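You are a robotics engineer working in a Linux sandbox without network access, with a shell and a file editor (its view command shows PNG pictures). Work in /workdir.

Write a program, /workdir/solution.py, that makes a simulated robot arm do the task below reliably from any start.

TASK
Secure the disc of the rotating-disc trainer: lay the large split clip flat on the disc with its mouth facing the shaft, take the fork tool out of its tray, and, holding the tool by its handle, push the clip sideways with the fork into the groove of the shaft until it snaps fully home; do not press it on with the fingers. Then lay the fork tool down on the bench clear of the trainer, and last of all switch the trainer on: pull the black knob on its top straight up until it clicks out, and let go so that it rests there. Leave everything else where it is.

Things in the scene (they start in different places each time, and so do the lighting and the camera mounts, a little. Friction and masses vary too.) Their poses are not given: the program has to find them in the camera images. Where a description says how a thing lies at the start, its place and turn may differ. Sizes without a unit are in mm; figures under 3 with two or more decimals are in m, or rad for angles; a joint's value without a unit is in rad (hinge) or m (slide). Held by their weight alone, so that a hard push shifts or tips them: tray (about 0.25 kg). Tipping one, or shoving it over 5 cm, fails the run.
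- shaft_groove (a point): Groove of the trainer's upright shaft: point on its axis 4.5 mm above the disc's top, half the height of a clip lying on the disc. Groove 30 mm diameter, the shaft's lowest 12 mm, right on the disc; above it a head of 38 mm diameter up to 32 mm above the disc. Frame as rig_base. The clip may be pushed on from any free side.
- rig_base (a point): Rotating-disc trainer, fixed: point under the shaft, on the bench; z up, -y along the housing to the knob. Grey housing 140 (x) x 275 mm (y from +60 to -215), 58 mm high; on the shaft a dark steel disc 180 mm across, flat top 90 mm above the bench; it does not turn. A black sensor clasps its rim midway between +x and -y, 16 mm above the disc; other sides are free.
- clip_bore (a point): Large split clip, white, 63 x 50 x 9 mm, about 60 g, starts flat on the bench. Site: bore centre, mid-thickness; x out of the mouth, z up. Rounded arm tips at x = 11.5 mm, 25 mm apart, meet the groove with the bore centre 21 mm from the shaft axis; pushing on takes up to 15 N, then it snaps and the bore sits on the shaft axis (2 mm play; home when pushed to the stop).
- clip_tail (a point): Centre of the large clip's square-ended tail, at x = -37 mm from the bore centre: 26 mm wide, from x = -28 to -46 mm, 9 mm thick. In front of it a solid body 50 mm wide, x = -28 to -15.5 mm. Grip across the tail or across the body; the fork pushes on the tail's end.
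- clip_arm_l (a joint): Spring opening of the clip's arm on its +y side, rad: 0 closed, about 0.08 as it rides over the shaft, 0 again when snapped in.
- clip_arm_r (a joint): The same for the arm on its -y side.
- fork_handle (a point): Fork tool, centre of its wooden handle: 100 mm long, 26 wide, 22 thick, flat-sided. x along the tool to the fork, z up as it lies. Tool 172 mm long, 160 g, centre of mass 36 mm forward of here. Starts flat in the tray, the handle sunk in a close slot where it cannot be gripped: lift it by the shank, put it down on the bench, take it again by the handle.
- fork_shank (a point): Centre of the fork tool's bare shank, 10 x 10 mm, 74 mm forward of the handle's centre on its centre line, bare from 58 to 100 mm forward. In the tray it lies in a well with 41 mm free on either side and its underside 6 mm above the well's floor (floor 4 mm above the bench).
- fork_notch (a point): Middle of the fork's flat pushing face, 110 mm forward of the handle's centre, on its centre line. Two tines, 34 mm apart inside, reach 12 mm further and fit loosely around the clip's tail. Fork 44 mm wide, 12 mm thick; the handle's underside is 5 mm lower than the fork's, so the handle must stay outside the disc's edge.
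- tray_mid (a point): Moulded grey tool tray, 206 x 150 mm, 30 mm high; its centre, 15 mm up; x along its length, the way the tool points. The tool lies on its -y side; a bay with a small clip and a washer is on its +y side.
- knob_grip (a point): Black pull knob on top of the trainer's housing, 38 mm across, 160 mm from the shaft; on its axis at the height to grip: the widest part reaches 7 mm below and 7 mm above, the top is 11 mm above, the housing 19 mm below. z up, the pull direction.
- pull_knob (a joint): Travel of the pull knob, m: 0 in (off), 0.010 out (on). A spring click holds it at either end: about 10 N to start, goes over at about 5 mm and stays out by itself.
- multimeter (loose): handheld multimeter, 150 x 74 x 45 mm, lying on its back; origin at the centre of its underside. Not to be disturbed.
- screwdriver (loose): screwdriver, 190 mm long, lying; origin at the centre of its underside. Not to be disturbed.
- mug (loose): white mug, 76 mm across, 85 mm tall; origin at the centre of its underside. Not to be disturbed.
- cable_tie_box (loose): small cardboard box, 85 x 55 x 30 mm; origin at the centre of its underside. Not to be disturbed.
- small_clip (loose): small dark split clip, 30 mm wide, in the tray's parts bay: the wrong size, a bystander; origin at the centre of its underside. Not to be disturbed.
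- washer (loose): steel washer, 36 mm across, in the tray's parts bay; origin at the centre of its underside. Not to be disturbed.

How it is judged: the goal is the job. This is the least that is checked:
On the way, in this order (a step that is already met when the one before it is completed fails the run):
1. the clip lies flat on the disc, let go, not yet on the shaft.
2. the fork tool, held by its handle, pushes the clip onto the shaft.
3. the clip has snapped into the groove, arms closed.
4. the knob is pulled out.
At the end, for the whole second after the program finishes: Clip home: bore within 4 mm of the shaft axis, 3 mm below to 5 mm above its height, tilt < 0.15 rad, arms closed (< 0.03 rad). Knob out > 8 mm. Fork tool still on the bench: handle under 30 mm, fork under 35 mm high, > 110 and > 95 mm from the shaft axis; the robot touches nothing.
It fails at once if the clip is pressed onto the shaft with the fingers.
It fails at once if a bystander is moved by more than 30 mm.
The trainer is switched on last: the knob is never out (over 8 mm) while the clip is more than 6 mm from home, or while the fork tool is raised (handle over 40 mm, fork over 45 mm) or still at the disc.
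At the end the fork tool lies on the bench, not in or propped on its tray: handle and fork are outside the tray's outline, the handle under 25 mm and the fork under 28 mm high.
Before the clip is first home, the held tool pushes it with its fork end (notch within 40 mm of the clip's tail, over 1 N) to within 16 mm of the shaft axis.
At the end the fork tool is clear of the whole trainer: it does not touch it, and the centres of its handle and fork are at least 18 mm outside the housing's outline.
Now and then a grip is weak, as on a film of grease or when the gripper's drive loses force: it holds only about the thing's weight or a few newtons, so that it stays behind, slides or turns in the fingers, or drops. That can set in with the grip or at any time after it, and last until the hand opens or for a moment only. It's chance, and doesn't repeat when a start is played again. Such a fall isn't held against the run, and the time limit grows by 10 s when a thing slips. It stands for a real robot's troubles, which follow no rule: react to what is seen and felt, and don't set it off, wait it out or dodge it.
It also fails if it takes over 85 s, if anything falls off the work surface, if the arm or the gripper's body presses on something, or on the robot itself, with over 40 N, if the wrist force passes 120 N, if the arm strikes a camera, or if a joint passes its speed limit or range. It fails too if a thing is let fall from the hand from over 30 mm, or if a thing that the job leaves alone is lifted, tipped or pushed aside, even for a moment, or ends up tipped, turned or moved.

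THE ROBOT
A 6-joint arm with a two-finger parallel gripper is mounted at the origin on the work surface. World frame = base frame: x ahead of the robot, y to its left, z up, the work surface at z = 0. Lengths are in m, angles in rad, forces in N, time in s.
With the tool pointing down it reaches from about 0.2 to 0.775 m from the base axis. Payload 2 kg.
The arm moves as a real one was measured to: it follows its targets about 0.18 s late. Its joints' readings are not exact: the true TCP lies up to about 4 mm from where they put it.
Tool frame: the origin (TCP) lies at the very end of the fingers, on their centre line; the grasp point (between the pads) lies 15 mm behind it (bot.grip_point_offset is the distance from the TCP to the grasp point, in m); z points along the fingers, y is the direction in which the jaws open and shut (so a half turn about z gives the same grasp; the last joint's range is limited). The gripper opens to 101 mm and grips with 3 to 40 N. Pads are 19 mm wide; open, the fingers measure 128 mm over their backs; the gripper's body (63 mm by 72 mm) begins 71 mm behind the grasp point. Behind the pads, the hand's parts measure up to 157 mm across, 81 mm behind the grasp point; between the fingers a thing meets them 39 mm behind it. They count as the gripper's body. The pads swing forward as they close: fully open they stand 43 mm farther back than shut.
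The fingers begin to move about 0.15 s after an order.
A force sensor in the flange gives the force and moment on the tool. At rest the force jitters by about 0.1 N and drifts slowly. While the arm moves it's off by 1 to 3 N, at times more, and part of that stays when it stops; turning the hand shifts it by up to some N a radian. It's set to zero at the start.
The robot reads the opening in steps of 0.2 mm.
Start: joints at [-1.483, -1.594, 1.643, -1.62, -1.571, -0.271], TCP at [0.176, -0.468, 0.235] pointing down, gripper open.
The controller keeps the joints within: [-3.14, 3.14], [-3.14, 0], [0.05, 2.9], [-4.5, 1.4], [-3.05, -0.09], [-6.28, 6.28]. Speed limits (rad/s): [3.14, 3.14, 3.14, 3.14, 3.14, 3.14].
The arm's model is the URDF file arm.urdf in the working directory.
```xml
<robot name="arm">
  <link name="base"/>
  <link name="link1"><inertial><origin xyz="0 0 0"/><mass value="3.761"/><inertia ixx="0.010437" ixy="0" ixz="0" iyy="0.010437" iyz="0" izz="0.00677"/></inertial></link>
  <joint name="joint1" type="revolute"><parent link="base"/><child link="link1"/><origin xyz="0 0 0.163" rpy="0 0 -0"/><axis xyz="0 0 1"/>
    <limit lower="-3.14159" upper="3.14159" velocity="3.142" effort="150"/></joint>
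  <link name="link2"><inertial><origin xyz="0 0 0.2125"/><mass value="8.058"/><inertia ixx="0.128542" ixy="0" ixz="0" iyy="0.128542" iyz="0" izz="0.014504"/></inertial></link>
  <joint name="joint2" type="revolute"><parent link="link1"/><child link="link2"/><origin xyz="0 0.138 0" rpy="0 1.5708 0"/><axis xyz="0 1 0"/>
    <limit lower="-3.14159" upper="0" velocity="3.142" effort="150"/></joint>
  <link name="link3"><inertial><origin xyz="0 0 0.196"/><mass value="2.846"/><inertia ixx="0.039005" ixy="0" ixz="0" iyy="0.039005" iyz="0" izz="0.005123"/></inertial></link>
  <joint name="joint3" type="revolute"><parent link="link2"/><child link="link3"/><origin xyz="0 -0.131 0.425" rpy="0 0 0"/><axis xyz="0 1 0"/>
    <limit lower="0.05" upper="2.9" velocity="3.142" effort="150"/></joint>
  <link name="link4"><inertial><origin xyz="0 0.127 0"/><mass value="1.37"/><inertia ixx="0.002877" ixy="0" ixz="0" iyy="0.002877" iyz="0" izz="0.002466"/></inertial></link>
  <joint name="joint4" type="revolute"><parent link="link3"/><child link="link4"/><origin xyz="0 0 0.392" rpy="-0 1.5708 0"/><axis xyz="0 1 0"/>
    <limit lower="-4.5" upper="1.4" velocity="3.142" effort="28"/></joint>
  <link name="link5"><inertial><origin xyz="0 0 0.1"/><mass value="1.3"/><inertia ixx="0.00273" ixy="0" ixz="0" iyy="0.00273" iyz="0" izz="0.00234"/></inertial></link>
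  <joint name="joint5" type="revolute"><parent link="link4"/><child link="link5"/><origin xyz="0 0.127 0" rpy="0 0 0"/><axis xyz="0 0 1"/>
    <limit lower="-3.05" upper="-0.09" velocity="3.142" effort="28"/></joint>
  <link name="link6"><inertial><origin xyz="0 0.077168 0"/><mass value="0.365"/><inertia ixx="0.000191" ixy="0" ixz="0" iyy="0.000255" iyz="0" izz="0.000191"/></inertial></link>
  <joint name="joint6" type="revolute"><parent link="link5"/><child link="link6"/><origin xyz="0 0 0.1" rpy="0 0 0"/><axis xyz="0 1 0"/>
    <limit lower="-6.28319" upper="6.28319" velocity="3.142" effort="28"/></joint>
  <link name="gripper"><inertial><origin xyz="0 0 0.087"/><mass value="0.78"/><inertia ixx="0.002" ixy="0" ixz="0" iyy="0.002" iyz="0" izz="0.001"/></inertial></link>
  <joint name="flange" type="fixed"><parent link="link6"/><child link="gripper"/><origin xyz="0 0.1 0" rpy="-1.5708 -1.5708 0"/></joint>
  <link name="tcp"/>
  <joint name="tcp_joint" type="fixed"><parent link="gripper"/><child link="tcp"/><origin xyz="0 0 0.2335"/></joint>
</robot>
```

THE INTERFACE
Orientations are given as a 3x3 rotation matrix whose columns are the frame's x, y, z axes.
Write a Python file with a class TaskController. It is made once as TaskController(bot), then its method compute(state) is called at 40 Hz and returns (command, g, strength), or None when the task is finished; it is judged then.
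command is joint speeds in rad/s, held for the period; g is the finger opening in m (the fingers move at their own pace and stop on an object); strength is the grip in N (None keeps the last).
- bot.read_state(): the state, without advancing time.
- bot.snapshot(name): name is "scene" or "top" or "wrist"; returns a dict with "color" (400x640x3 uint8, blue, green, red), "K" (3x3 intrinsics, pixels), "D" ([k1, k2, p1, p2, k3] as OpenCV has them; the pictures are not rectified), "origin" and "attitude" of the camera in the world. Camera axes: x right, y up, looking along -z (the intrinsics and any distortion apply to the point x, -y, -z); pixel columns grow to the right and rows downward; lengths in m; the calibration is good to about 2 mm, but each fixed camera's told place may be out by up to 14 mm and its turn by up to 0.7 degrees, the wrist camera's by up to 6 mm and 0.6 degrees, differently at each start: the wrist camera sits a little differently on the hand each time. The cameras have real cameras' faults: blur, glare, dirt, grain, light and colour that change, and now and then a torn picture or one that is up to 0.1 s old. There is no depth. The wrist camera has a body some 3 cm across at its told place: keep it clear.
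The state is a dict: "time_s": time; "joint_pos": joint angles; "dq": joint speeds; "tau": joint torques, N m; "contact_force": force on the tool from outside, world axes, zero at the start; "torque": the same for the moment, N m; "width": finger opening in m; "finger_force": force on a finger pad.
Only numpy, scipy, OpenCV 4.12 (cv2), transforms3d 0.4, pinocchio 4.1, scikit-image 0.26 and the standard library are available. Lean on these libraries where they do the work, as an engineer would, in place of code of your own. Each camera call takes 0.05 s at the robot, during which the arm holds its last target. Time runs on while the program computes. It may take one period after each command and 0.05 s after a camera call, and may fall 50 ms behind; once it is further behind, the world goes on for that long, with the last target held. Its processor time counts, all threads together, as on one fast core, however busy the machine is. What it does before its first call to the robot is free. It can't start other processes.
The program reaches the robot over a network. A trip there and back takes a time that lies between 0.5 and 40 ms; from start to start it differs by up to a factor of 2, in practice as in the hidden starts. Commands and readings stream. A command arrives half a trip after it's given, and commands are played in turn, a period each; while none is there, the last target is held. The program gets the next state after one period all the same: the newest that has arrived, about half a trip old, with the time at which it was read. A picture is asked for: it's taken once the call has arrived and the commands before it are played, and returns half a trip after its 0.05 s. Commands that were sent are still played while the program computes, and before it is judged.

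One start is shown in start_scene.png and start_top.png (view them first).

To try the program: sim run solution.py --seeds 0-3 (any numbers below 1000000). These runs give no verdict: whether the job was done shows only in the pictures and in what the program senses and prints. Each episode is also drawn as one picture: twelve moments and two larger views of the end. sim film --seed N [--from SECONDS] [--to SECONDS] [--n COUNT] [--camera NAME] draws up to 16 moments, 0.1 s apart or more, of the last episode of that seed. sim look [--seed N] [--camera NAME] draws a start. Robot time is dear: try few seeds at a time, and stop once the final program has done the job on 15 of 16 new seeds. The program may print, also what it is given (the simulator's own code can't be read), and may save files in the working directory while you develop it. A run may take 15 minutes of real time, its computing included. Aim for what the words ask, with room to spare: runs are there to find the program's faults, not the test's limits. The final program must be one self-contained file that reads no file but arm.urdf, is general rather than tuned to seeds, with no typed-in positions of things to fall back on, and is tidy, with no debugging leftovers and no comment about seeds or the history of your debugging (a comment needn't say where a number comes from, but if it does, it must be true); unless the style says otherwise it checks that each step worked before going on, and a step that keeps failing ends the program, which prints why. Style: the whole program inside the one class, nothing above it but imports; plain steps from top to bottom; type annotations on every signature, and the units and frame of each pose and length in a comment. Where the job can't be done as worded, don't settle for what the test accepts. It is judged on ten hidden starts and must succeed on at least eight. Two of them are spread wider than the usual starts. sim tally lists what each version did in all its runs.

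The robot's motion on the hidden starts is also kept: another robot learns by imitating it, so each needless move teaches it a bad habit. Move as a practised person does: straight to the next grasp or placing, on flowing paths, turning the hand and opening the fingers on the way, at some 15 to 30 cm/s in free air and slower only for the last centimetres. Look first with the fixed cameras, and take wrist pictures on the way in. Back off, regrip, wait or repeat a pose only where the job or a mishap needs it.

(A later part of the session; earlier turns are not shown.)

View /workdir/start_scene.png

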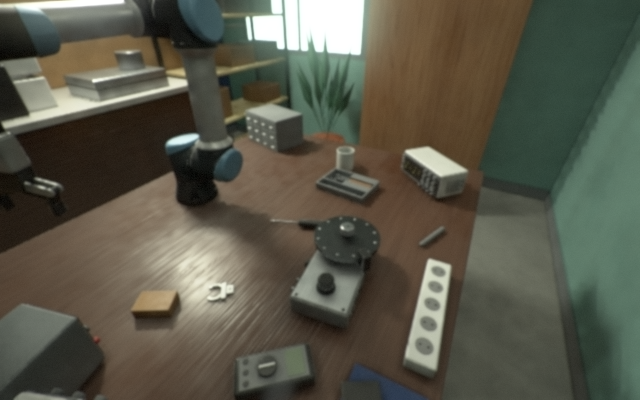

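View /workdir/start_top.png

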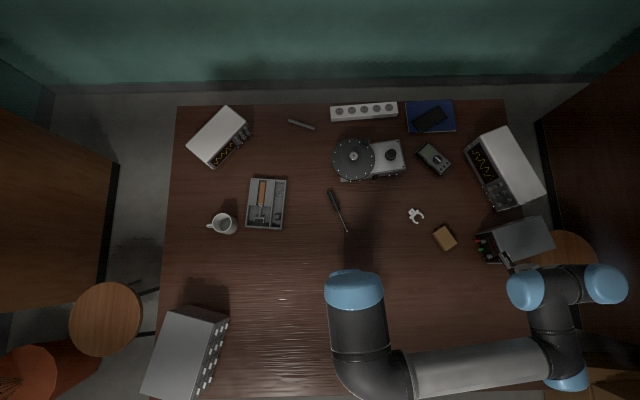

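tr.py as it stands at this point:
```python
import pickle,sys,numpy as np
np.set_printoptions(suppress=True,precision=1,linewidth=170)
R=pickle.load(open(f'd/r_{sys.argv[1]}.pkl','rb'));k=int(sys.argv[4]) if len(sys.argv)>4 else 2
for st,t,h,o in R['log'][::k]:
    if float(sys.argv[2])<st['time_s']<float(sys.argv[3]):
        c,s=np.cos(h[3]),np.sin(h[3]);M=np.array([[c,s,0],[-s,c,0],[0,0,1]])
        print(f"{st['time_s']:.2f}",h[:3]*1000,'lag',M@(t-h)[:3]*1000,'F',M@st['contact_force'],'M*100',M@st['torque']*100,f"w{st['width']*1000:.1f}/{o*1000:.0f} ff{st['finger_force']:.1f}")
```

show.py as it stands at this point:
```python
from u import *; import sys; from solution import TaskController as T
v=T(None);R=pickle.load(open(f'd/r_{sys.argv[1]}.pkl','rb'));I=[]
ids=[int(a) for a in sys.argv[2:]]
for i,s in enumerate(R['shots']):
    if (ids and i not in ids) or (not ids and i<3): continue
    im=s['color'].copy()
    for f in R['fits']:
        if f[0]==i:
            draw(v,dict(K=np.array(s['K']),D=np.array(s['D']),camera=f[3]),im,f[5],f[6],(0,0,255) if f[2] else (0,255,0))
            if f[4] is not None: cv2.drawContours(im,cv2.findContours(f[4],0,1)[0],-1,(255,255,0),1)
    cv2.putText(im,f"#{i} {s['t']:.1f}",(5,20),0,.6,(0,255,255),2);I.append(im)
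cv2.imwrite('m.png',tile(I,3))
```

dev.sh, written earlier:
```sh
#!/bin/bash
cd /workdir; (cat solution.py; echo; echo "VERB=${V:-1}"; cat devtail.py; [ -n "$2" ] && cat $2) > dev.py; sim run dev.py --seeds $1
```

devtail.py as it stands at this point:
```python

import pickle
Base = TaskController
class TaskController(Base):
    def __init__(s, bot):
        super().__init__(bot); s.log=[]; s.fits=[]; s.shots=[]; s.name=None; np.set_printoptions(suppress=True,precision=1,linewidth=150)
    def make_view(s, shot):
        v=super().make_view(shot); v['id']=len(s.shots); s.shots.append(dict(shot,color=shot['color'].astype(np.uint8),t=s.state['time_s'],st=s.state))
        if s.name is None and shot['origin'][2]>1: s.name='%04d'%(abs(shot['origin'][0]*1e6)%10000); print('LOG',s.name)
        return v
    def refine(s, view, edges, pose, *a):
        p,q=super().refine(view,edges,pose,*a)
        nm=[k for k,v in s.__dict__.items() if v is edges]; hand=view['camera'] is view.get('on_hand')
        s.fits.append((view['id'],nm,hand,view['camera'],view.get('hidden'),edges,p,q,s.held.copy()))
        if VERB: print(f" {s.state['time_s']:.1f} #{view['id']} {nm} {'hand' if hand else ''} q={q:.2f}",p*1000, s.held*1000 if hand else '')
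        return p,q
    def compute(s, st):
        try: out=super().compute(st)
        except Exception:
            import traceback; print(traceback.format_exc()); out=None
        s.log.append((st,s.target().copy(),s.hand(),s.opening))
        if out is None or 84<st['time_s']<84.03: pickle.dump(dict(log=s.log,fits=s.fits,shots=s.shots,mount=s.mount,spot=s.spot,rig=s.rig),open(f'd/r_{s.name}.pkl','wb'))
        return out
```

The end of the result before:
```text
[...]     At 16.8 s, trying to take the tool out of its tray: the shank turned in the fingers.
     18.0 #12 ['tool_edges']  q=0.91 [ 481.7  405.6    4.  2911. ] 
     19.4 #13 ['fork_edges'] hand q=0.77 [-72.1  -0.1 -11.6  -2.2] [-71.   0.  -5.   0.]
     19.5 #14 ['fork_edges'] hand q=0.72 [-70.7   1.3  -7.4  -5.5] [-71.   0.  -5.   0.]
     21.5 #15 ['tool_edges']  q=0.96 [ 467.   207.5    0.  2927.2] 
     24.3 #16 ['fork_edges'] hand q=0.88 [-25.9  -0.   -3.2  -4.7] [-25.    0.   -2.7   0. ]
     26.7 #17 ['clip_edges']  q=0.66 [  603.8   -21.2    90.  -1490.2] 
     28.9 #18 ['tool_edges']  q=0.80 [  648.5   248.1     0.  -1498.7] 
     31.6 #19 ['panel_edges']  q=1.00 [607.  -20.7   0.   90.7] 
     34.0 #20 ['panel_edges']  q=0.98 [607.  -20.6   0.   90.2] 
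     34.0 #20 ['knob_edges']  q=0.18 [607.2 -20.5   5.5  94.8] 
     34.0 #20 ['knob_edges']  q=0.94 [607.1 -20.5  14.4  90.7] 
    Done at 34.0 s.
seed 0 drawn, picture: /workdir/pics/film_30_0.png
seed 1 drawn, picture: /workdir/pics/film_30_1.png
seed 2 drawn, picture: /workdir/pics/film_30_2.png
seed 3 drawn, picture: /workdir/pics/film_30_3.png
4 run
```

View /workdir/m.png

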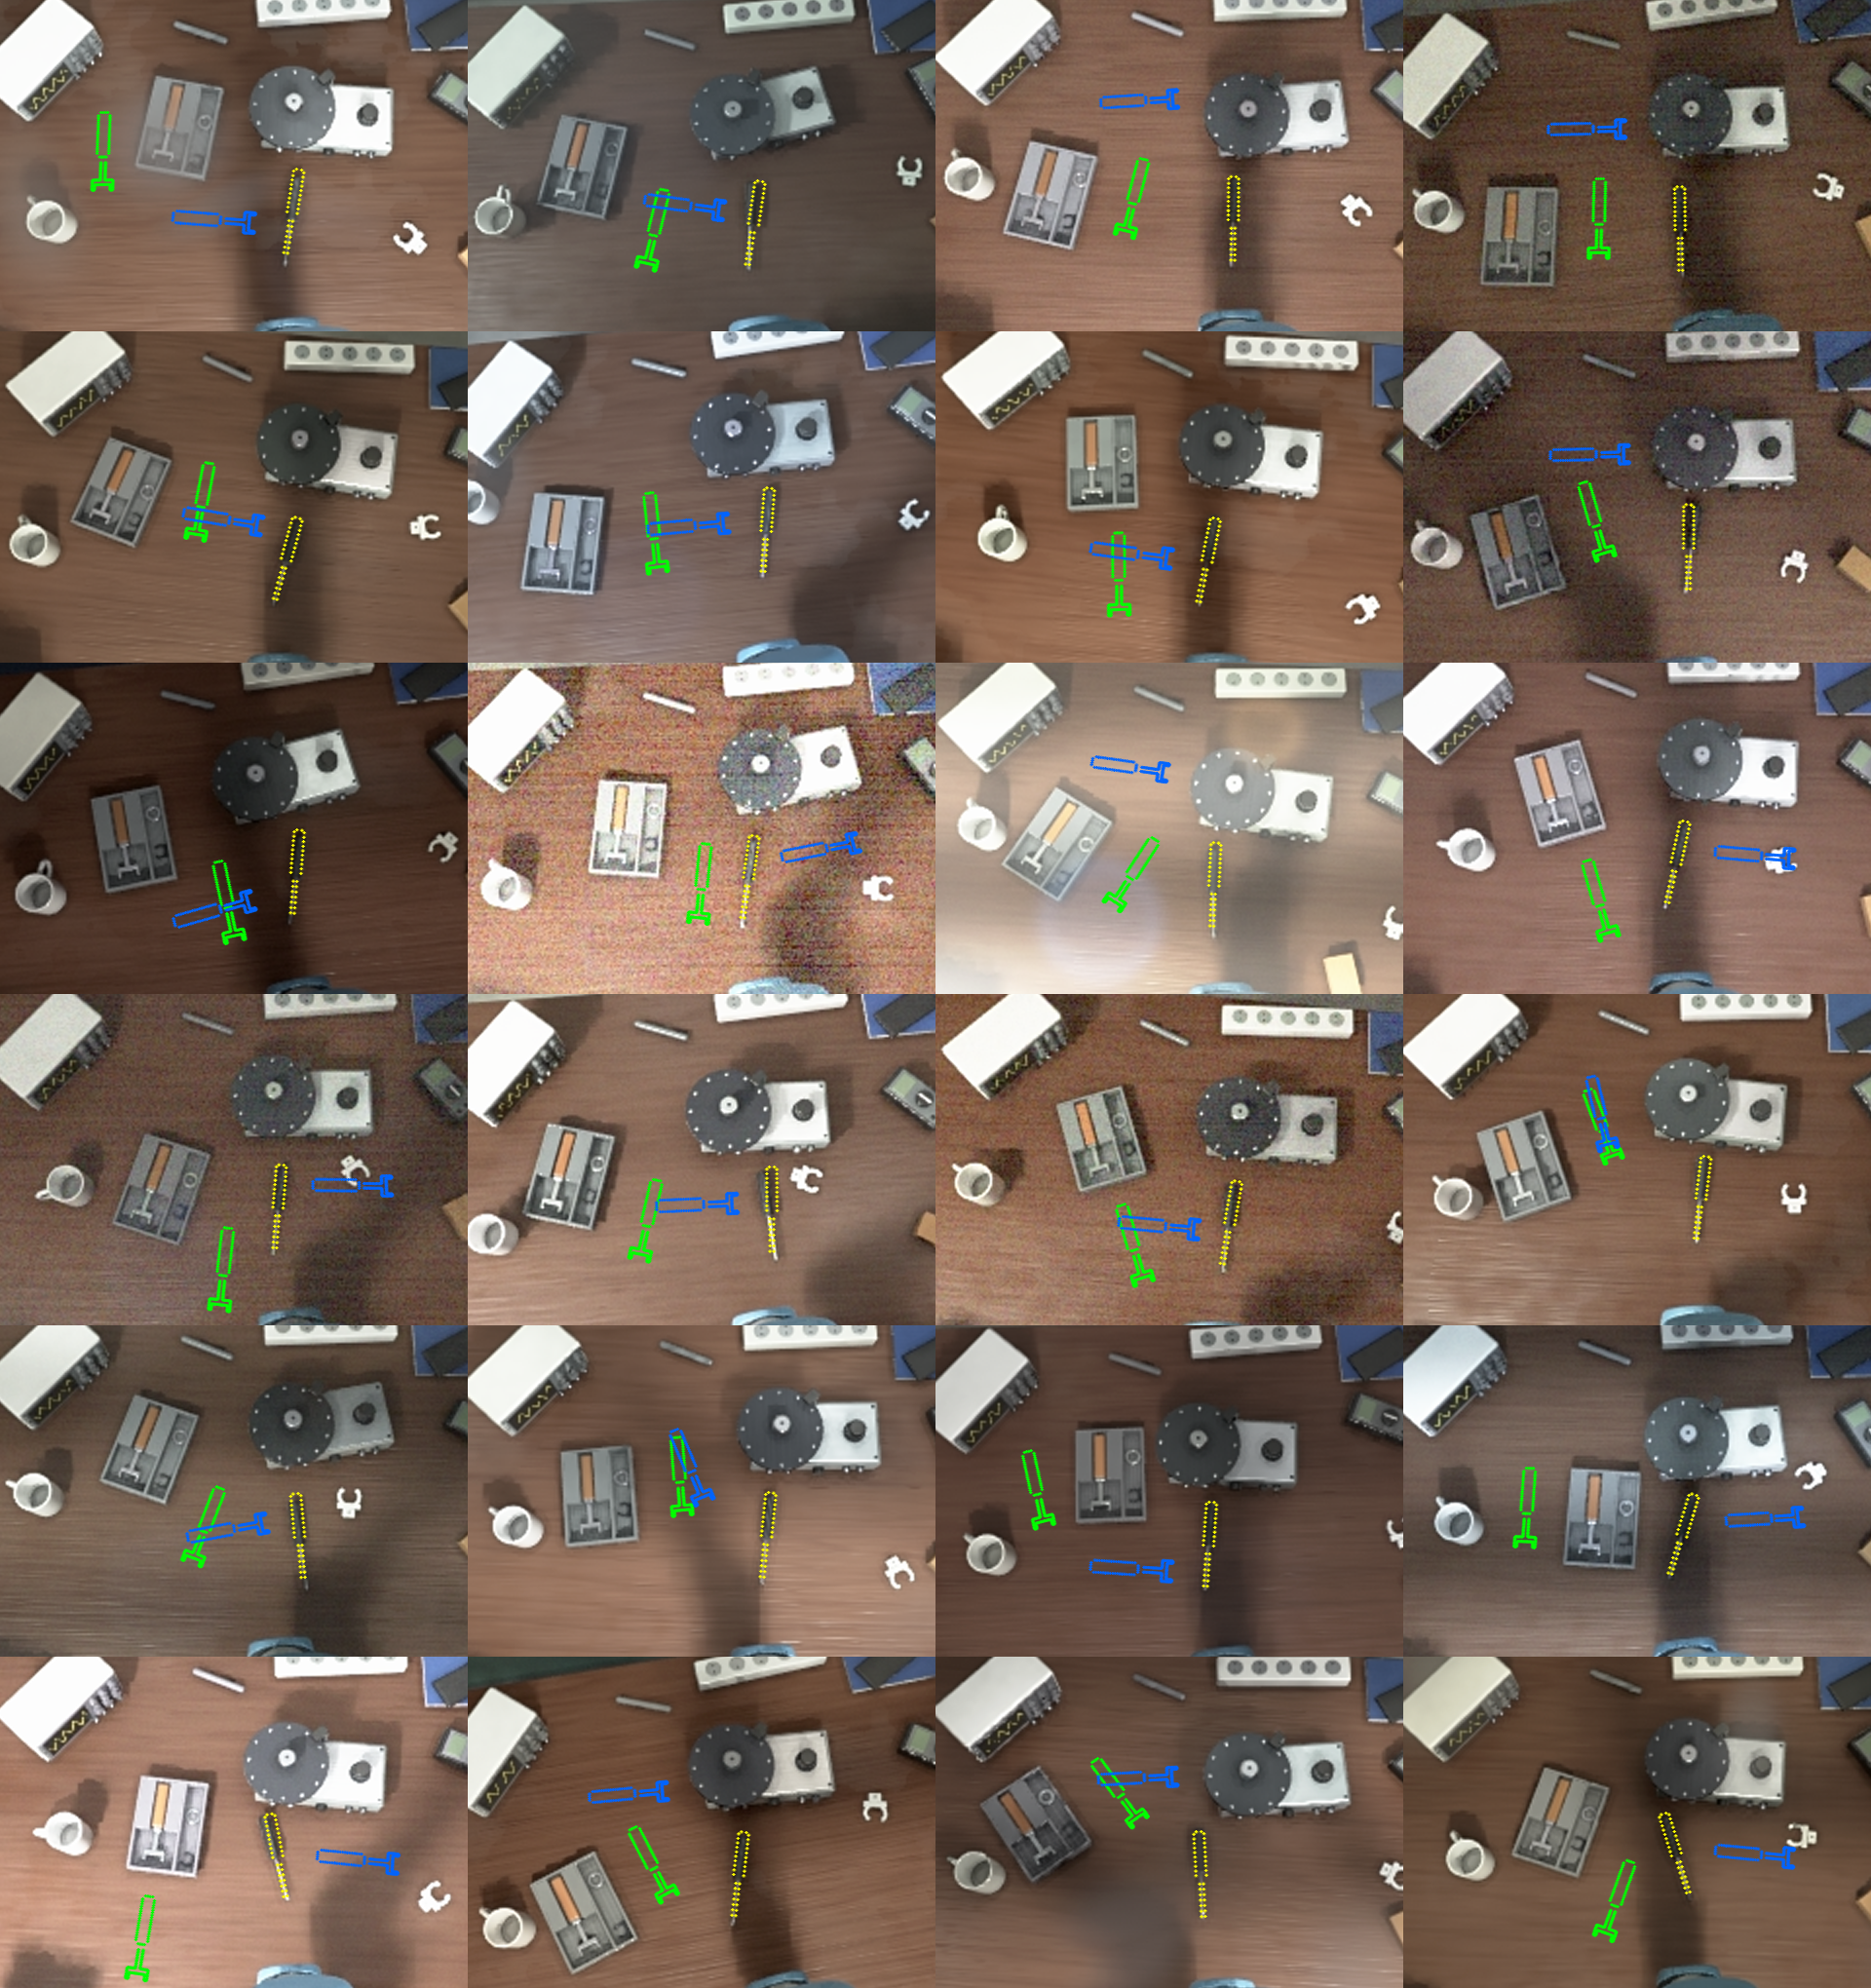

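```bash
cd /workdir; sed -i 's/mount=s.mount,spot=s.spot/mount=s.mount_error/' devtail.py; ./dev.sh 0-1 | grep -v "_edges"; python tr.py 0001 10.6 12.6; python tr.py 2601 17.8 19.8;  python show.py 2601; cp m.png m2.png; python show.py 0001
```

View /workdir/m.png

View /workdir/m2.png

```text
seed 0: ran (37.06 s, 1.2 s of it while the program computed)
  peaks (forces smoothed over 0.04 s; joint_speed as a share of its limit): {'wrist_N': 16.05, 'joint_speed': 0.74}
  printed:
    LOG 0001
    At 11.7 s, trying to take the tool out of its tray: the tool caught on something.
    At 19.4 s, trying to take the tool out of its tray: the tool caught on something.
    At 27.6 s, trying to take the tool out of its tray: the tool caught on something.
    At 35.7 s, trying to take the tool out of its tray: the tool caught on something.
    Stopped at 35.7 s: could not take the tool out of its tray in 4 tries.
seed 1: ran (28.26 s, 0.33 s of it while the program computed)
  peaks (forces smoothed over 0.04 s; joint_speed as a share of its limit): {'wrist_N': 14.83, 'joint_speed': 0.71}
  printed:
    LOG 2601
    At 19.3 s, trying to push the clip home: the clip stopped -5 mm short.
    Done at 26.9 s.
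seed 0 drawn, picture: /workdir/pics/film_32_0.png
seed 1 drawn, picture: /workdir/pics/film_32_1.png
2 run
10.62 [590.1 249.8  20.8] lag [  0.1   0.  -11.8] F [-7.6 13.6 -0.6] M*100 [44.1 25.4  9.9] w30.0/0 ff0.0
10.67 [590.  249.8  16.3] lag [-0.1 -0.  -7.3] F [-8.5 13.2  0.5] M*100 [43.8 27.4 10.1] w30.0/0 ff0.0
10.72 [589.9 249.8  13.2] lag [-0.1 -0.1 -4.2] F [-7.2 13.4  1.3] M*100 [46.  24.5  9.6] w30.0/0 ff0.0
10.77 [590.  249.8  11.4] lag [-0.1 -0.  -2.4] F [-6.5 13.1 -0.1] M*100 [43.5 24.8 10.1] w28.9/0 ff0.0
10.82 [590.  249.8  10.4] lag [-0.1 -0.  -1.4] F [-7.2 13.5 -0. ] M*100 [45.2 26.3 11.3] w22.9/0 ff0.0
10.87 [590.  249.8   9.8] lag [-0.  -0.  -0.8] F [-6.9 12.9  0.2] M*100 [43.5 23.9  8.8] w16.4/0 ff0.0
10.92 [590.1 249.9   9.5] lag [-0.   0.1 -0.5] F [-6.7 12.   0.5] M*100 [48.5 11.3 11.4] w10.2/0 ff0.8
10.97 [590.3 249.9   9.5] lag [ 0.2  0.1 -0.1] F [-5.8 13.2  7.2] M*100 [ 68.3 -26.6   8.4] w7.5/0 ff36.3
11.02 [590.3 249.9   9.6] lag [0.2 0.1 2.8] F [-5.6 13.6  5.7] M*100 [ 73.5 -33.7   8.3] w7.5/0 ff36.2
11.07 [590.3 249.9   9.6] lag [0.2 0.1 8.3] F [-5.5 13.4  5.8] M*100 [ 72.5 -32.5   7.8] w7.5/0 ff36.2
11.12 [590.3 249.8   9.8] lag [ 0.2  0.1 15.4] F [-7.7 13.4  0.9] M*100 [45.4 53.5  9.5] w7.5/0 ff35.7
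11.17 [590.  249.8  10.7] lag [-0.1 -0.  22.5] F [-6.3 13.  -3.8] M*100 [44.6 17.6  9. ] w7.5/0 ff35.2
11.22 [589.7 249.7  13.2] lag [-0.3 -0.2 27.5] F [-5.9 12.7 -4.8] M*100 [45.2 17.8 10.5] w7.5/0 ff35.2
11.27 [589.7 249.7  17.6] lag [-0.3 -0.2 29.1] F [-6.3 13.  -2.5] M*100 [43.3 17.2 10.1] w7.5/0 ff35.2
11.32 [589.8 249.7  23.3] lag [-0.2 -0.1 26.9] F [-7.2 14.2 -2.8] M*100 [44.3 22.8 12. ] w7.5/0 ff35.2
11.37 [589.9 249.8  29.8] lag [-0.1 -0.  21.2] F [-7.1 14.  -1.8] M*100 [46.4 20.  10.6] w7.5/0 ff35.2
11.42 [590.3 249.9  44.2] lag [ 0.4 -0.2  6.7] F [-7.8 14.5 -3.2] M*100 [43.5 22.2 10.5] w7.5/0 ff35.2
11.55 [590.2 249.9  47. ] lag [ 2.1 -2.7  4. ] F [-7.3 12.5 -1.9] M*100 [42.6 20.5 10.9] w7.5/0 ff35.2
11.60 [590.2 249.9  48.6] lag [ 5.4 -7.7  2.3] F [-6.8 13.1 -1.4] M*100 [44.  20.4 10.3] w7.5/0 ff35.2
11.65 [590.  250.2  49.6] lag [ 10.1 -14.6   1.4] F [-7.7 13.3 -1.2] M*100 [51.9 25.9 10.5] w7.5/0 ff35.2
11.70 [589.4 251.4  50.1] lag [ 0.   0.  -0.4] F [-8.1 14.2 -2. ] M*100 [56.5 32.1 10. ] w7.5/0 ff35.2
11.75 [588.3 254.2  50.4] lag [-1.7  2.5 -3.3] F [-8.4 15.2 -1.9] M*100 [62.3 32.  10.3] w7.5/0 ff35.2
11.80 [586.7 258.1  50.5] lag [-4.   6.  -6.8] F [-5.2  8.9 -1.7] M*100 [-26.3 -23.5  12.1] w7.5/0 ff35.2
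11.85 [586.8 258.   50.2] lag [-3.9  5.9 -8.2] F [-6.7 13.  -1.4] M*100 [30.7 12.2 11.3] w7.5/0 ff35.2
11.90 [587.6 256.   49. ] lag [-2.7  4.1 -7. ] F [-8.7 13.2 -1.7] M*100 [45.6 26.8 10.2] w7.5/0 ff35.2
11.95 [588.3 254.2  47. ] lag [-1.7  2.5 -5. ] F [-9.1 13.3 -2.5] M*100 [48.  26.1 10.4] w7.5/0 ff35.2
12.00 [588.6 253.   45.1] lag [-1.1  1.4 -3.1] F [-7.7 13.7 -2.8] M*100 [47.7 22.7 10.4] w7.5/0 ff35.2
12.05 [588.9 252.3  43.8] lag [-0.8  0.8 -1.8] F [-6.9 12.9 -2.9] M*100 [46.  20.  11.3] w7.5/0 ff35.2
12.10 [589.  251.9  42.9] lag [-0.5  0.4 -1.2] F [-7.3 13.  -2.1] M*100 [44.4 21.1  9.7] w7.5/0 ff35.2
12.15 [589.1 251.6  42.4] lag [-0.3  0.2 -1.3] F [-8.  12.8 -2. ] M*100 [43.6 22.5 10.7] w7.5/0 ff35.2
12.20 [589.2 251.5  42.1] lag [-0.3  0.1 -1.5] F [-7.5 12.7 -1.8] M*100 [42.7 20.1 10.8] w7.5/0 ff35.2
12.25 [589.2 251.4  41.9] lag [-0.2  0.  -1.8] F [-7.  12.2 -1.7] M*100 [42.  20.1  9.8] w7.5/0 ff35.2
12.30 [589.3 251.4  41.6] lag [-0.1  0.  -2. ] F [-6.5 12.3 -2.1] M*100 [41.3 18.8  9.6] w7.5/0 ff35.2
12.35 [589.3 251.4  41.1] lag [-0.1 -0.  -2.2] F [-6.9 12.1 -1.5] M*100 [41.9 18.1  8.8] w7.5/0 ff35.2
12.40 [589.3 251.4  40.6] lag [-0.1 -0.  -2.2] F [-6.2 12.7 -1.7] M*100 [43.9 18.1 10. ] w7.5/0 ff35.2
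12.45 [589.3 251.3  40.1] lag [-0.1 -0.  -2.3] F [-6.7 12.7 -1.6] M*100 [42.8 20.6  9.9] w7.5/0 ff35.2
12.50 [589.3 251.3  39.6] lag [-0.1 -0.  -2.3] F [-8.1 12.2 -1.5] M*100 [42.  24.  10.8] w7.5/0 ff35.2
12.55 [589.3 251.3  39.1] lag [-0.2 -0.  -2.3] F [-7.6 12.4 -1.3] M*100 [42.4 21.4 10.2] w7.5/0 ff35.2
17.84 [584.6 217.1  90.1] lag [7.9 0.1 0.1] F [-1.1  0.3 -1.1] M*100 [ 1.6  3.8 -0.8] w24.5/0 ff35.7
17.89 [584.9 215.7  90. ] lag [8.9 0.1 0.1] F [-1.   0.2 -1.2] M*100 [ 2.1  3.1 -0.9] w24.5/0 ff35.7
17.94 [585.2 214.1  90. ] lag [9.8 0.1 0.2] F [-0.6 -0.2 -1.8] M*100 [-1.   4.6 -2.4] w24.5/0 ff35.7
17.99 [585.6 212.3  90. ] lag [10.5  0.1  0.2] F [-0.5 -0.7 -1.7] M*100 [ 0.8  3.1 -3. ] w24.5/0 ff35.7
18.04 [586.1 210.3  90. ] lag [11.2  0.1  0.2] F [-0.9 -0.1 -2.1] M*100 [-0.1  3.6 -0.8] w24.5/0 ff35.7
18.09 [586.6 208.1  90. ] lag [11.6  0.1  0.2] F [ 0.2  0.4 -1.6] M*100 [ 1.1  3.3 -0.7] w24.5/0 ff35.7
18.14 [587.1 205.7  90. ] lag [12.   0.1  0.2] F [-0.   0.2 -1.5] M*100 [ 2.4 11.6 -0.2] w24.5/0 ff35.7
18.19 [587.7 203.3  90. ] lag [12.2  0.1  0.2] F [-0.2  0.2 -0.5] M*100 [-0.6  7.2 -1.1] w24.5/0 ff35.7
18.24 [588.3 200.7  90. ] lag [12.3  0.1  0.2] F [-0.7  0.5 -1. ] M*100 [ 0.8  7.6 -0. ] w24.5/0 ff35.7
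18.29 [588.8 198.2  90. ] lag [12.2  0.1  0.2] F [-0.2  0.1 -2.4] M*100 [ 0.8  8.  -0.3] w24.5/0 ff35.7
18.34 [589.4 195.5  90. ] lag [11.9  0.1  0.2] F [-1.   0.3 -1. ] M*100 [ 1.2  5.8 -1.4] w24.5/0 ff35.7
18.39 [590.1 192.9  90. ] lag [11.5  0.1  0.2] F [-0.3  0.5 -1.6] M*100 [ 0.6  6.4 -0.7] w24.5/0 ff35.7
18.44 [590.5 190.9  90. ] lag [11.6  0.1  0.2] F [-11.1  -1.5  -0.2] M*100 [-10.4 328.   -6. ] w24.5/0 ff35.8
18.49 [590.8 189.3  90. ] lag [11.9  0.1  0.2] F [-15.2  -1.5   0.5] M*100 [-13.2 450.8  -7.3] w24.5/0 ff35.9
18.54 [591.2 187.5  90. ] lag [11.6  0.1  0.1] F [-16.   -1.3   0.9] M*100 [-15.7 496.1  -7. ] w24.5/0 ff35.9
18.59 [591.7 185.3  90. ] lag [10.8  0.1  0.1] F [-14.9  -0.7  -0.1] M*100 [-14.5 442.7  -5.8] w24.5/0 ff35.9
18.64 [592.3 182.9  90. ] lag [9.5 0.1 0.1] F [-9.4 -0.2  0.6] M*100 [ -9.5 303.7  -4.5] w24.5/0 ff35.8
18.69 [592.8 180.4  90. ] lag [7.8 0.1 0.1] F [-3.9 -0.3 -0.8] M*100 [ -3.8 129.1  -2.8] w24.5/0 ff35.7
18.74 [593.4 177.9  90. ] lag [5.8 0.1 0.1] F [ 0.7 -0.6 -1.7] M*100 [ 1.8 -7.2  0.8] w24.5/0 ff35.7
18.79 [593.8 176.1  90. ] lag [4.2 0.1 0.1] F [-0.4 -0.5 -1.8] M*100 [ 1.   0.  -0.4] w24.5/0 ff35.7
18.84 [594.1 174.8  90. ] lag [2.9 0.1 0.2] F [-0.2 -0.6 -1.3] M*100 [ 0.2 -2.1 -0.9] w24.5/0 ff35.7
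18.89 [594.4 173.8  90. ] lag [1.9 0.1 0.2] F [ 0.3 -0.9 -1.2] M*100 [-0.2 -1.8 -1.3] w24.5/0 ff35.7
18.94 [594.5 173.1  90. ] lag [1.5 0.1 0.2] F [ 0.9 -0.5 -1.6] M*100 [ 0.6 -2.5 -0.3] w24.5/0 ff35.7
18.99 [594.6 172.6  90. ] lag [1.8 0.1 0.2] F [ 0.3 -0.1 -1.5] M*100 [2.1 2.8 0.2] w24.5/0 ff35.7
19.04 [594.7 172.3  90. ] lag [2.3 0.1 0.2] F [ 0.5 -0.4 -1.9] M*100 [ 1.8  7.4 -1.3] w24.5/0 ff35.7
19.09 [594.7 172.1  90. ] lag [2.7 0.1 0.2] F [ 0.5 -0.4 -1.8] M*100 [0.7 8.1 0.9] w24.5/0 ff35.7
19.14 [594.8 171.6  90. ] lag [3.  0.1 0.2] F [ 0.3 -0.5 -1.6] M*100 [-0.2  8.  -0.8] w24.5/0 ff35.7
19.19 [595.  171.1  90. ] lag [3.2 0.1 0.2] F [-0.3 -0.5 -1.5] M*100 [ 1.1  7.  -0.6] w24.5/0 ff35.7
19.24 [595.1 170.4  90. ] lag [-0.9  0.2  0.2] F [-4.7 -0.2 -0.9] M*100 [ -3.2 142.5  -2.4] w24.5/0 ff35.7
19.38 [595.1 170.3  90. ] lag [-3.9  0.2  0.2] F [-13.5  -0.3  -0. ] M*100 [-15.5 433.1  -6. ] w24.5/0 ff35.9
19.43 [595.1 170.4  90. ] lag [-8.7  0.2  0.5] F [-12.8  -0.1   0. ] M*100 [-16.1 415.4  -4.6] w24.5/0 ff35.9
19.48 [595.  170.7  90. ] lag [-13.8   0.2   3.5] F [-4.7 -0.2 -1.1] M*100 [ -8.1 164.   -1.9] w24.5/0 ff35.8
19.52 [594.8 171.6  90. ] lag [-17.3   0.1   9. ] F [ 2.1 -0.5 -2.7] M*100 [  2.5 -19.2   0.6] w24.5/0 ff35.7
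19.57 [594.2 174.2  90.3] lag [-16.6   0.2  16. ] F [ 0.5  0.1 -2.6] M*100 [ 2.  -8.6 -1.3] w24.5/0 ff35.7
19.62 [593.3 177.9  91.5] lag [-12.8   0.2  22.5] F [ 0.1 -1.2 -2.6] M*100 [ 0.9 -0.3  0.1] w24.5/0 ff35.7
19.68 [592.4 181.8  94.3] lag [-8.9 -1.6 26.9] F [ 0.7 -2.4 -1.6] M*100 [-0.6  6.1 -1.7] w24.5/0 ff35.7
19.73 [591.7 185.   98.7] lag [-5.7 -6.5 28. ] F [-0.7 -0.6 -3.1] M*100 [ 1.6 13.2 -0.5] w24.5/0 ff35.7
19.77 [591.1 187.2 104.4] lag [ -3.7 -14.1  25.3] F [ 1.5  0.8 -2.3] M*100 [ 8.1 11.2 -0.1] w24.5/0 ff35.7
```

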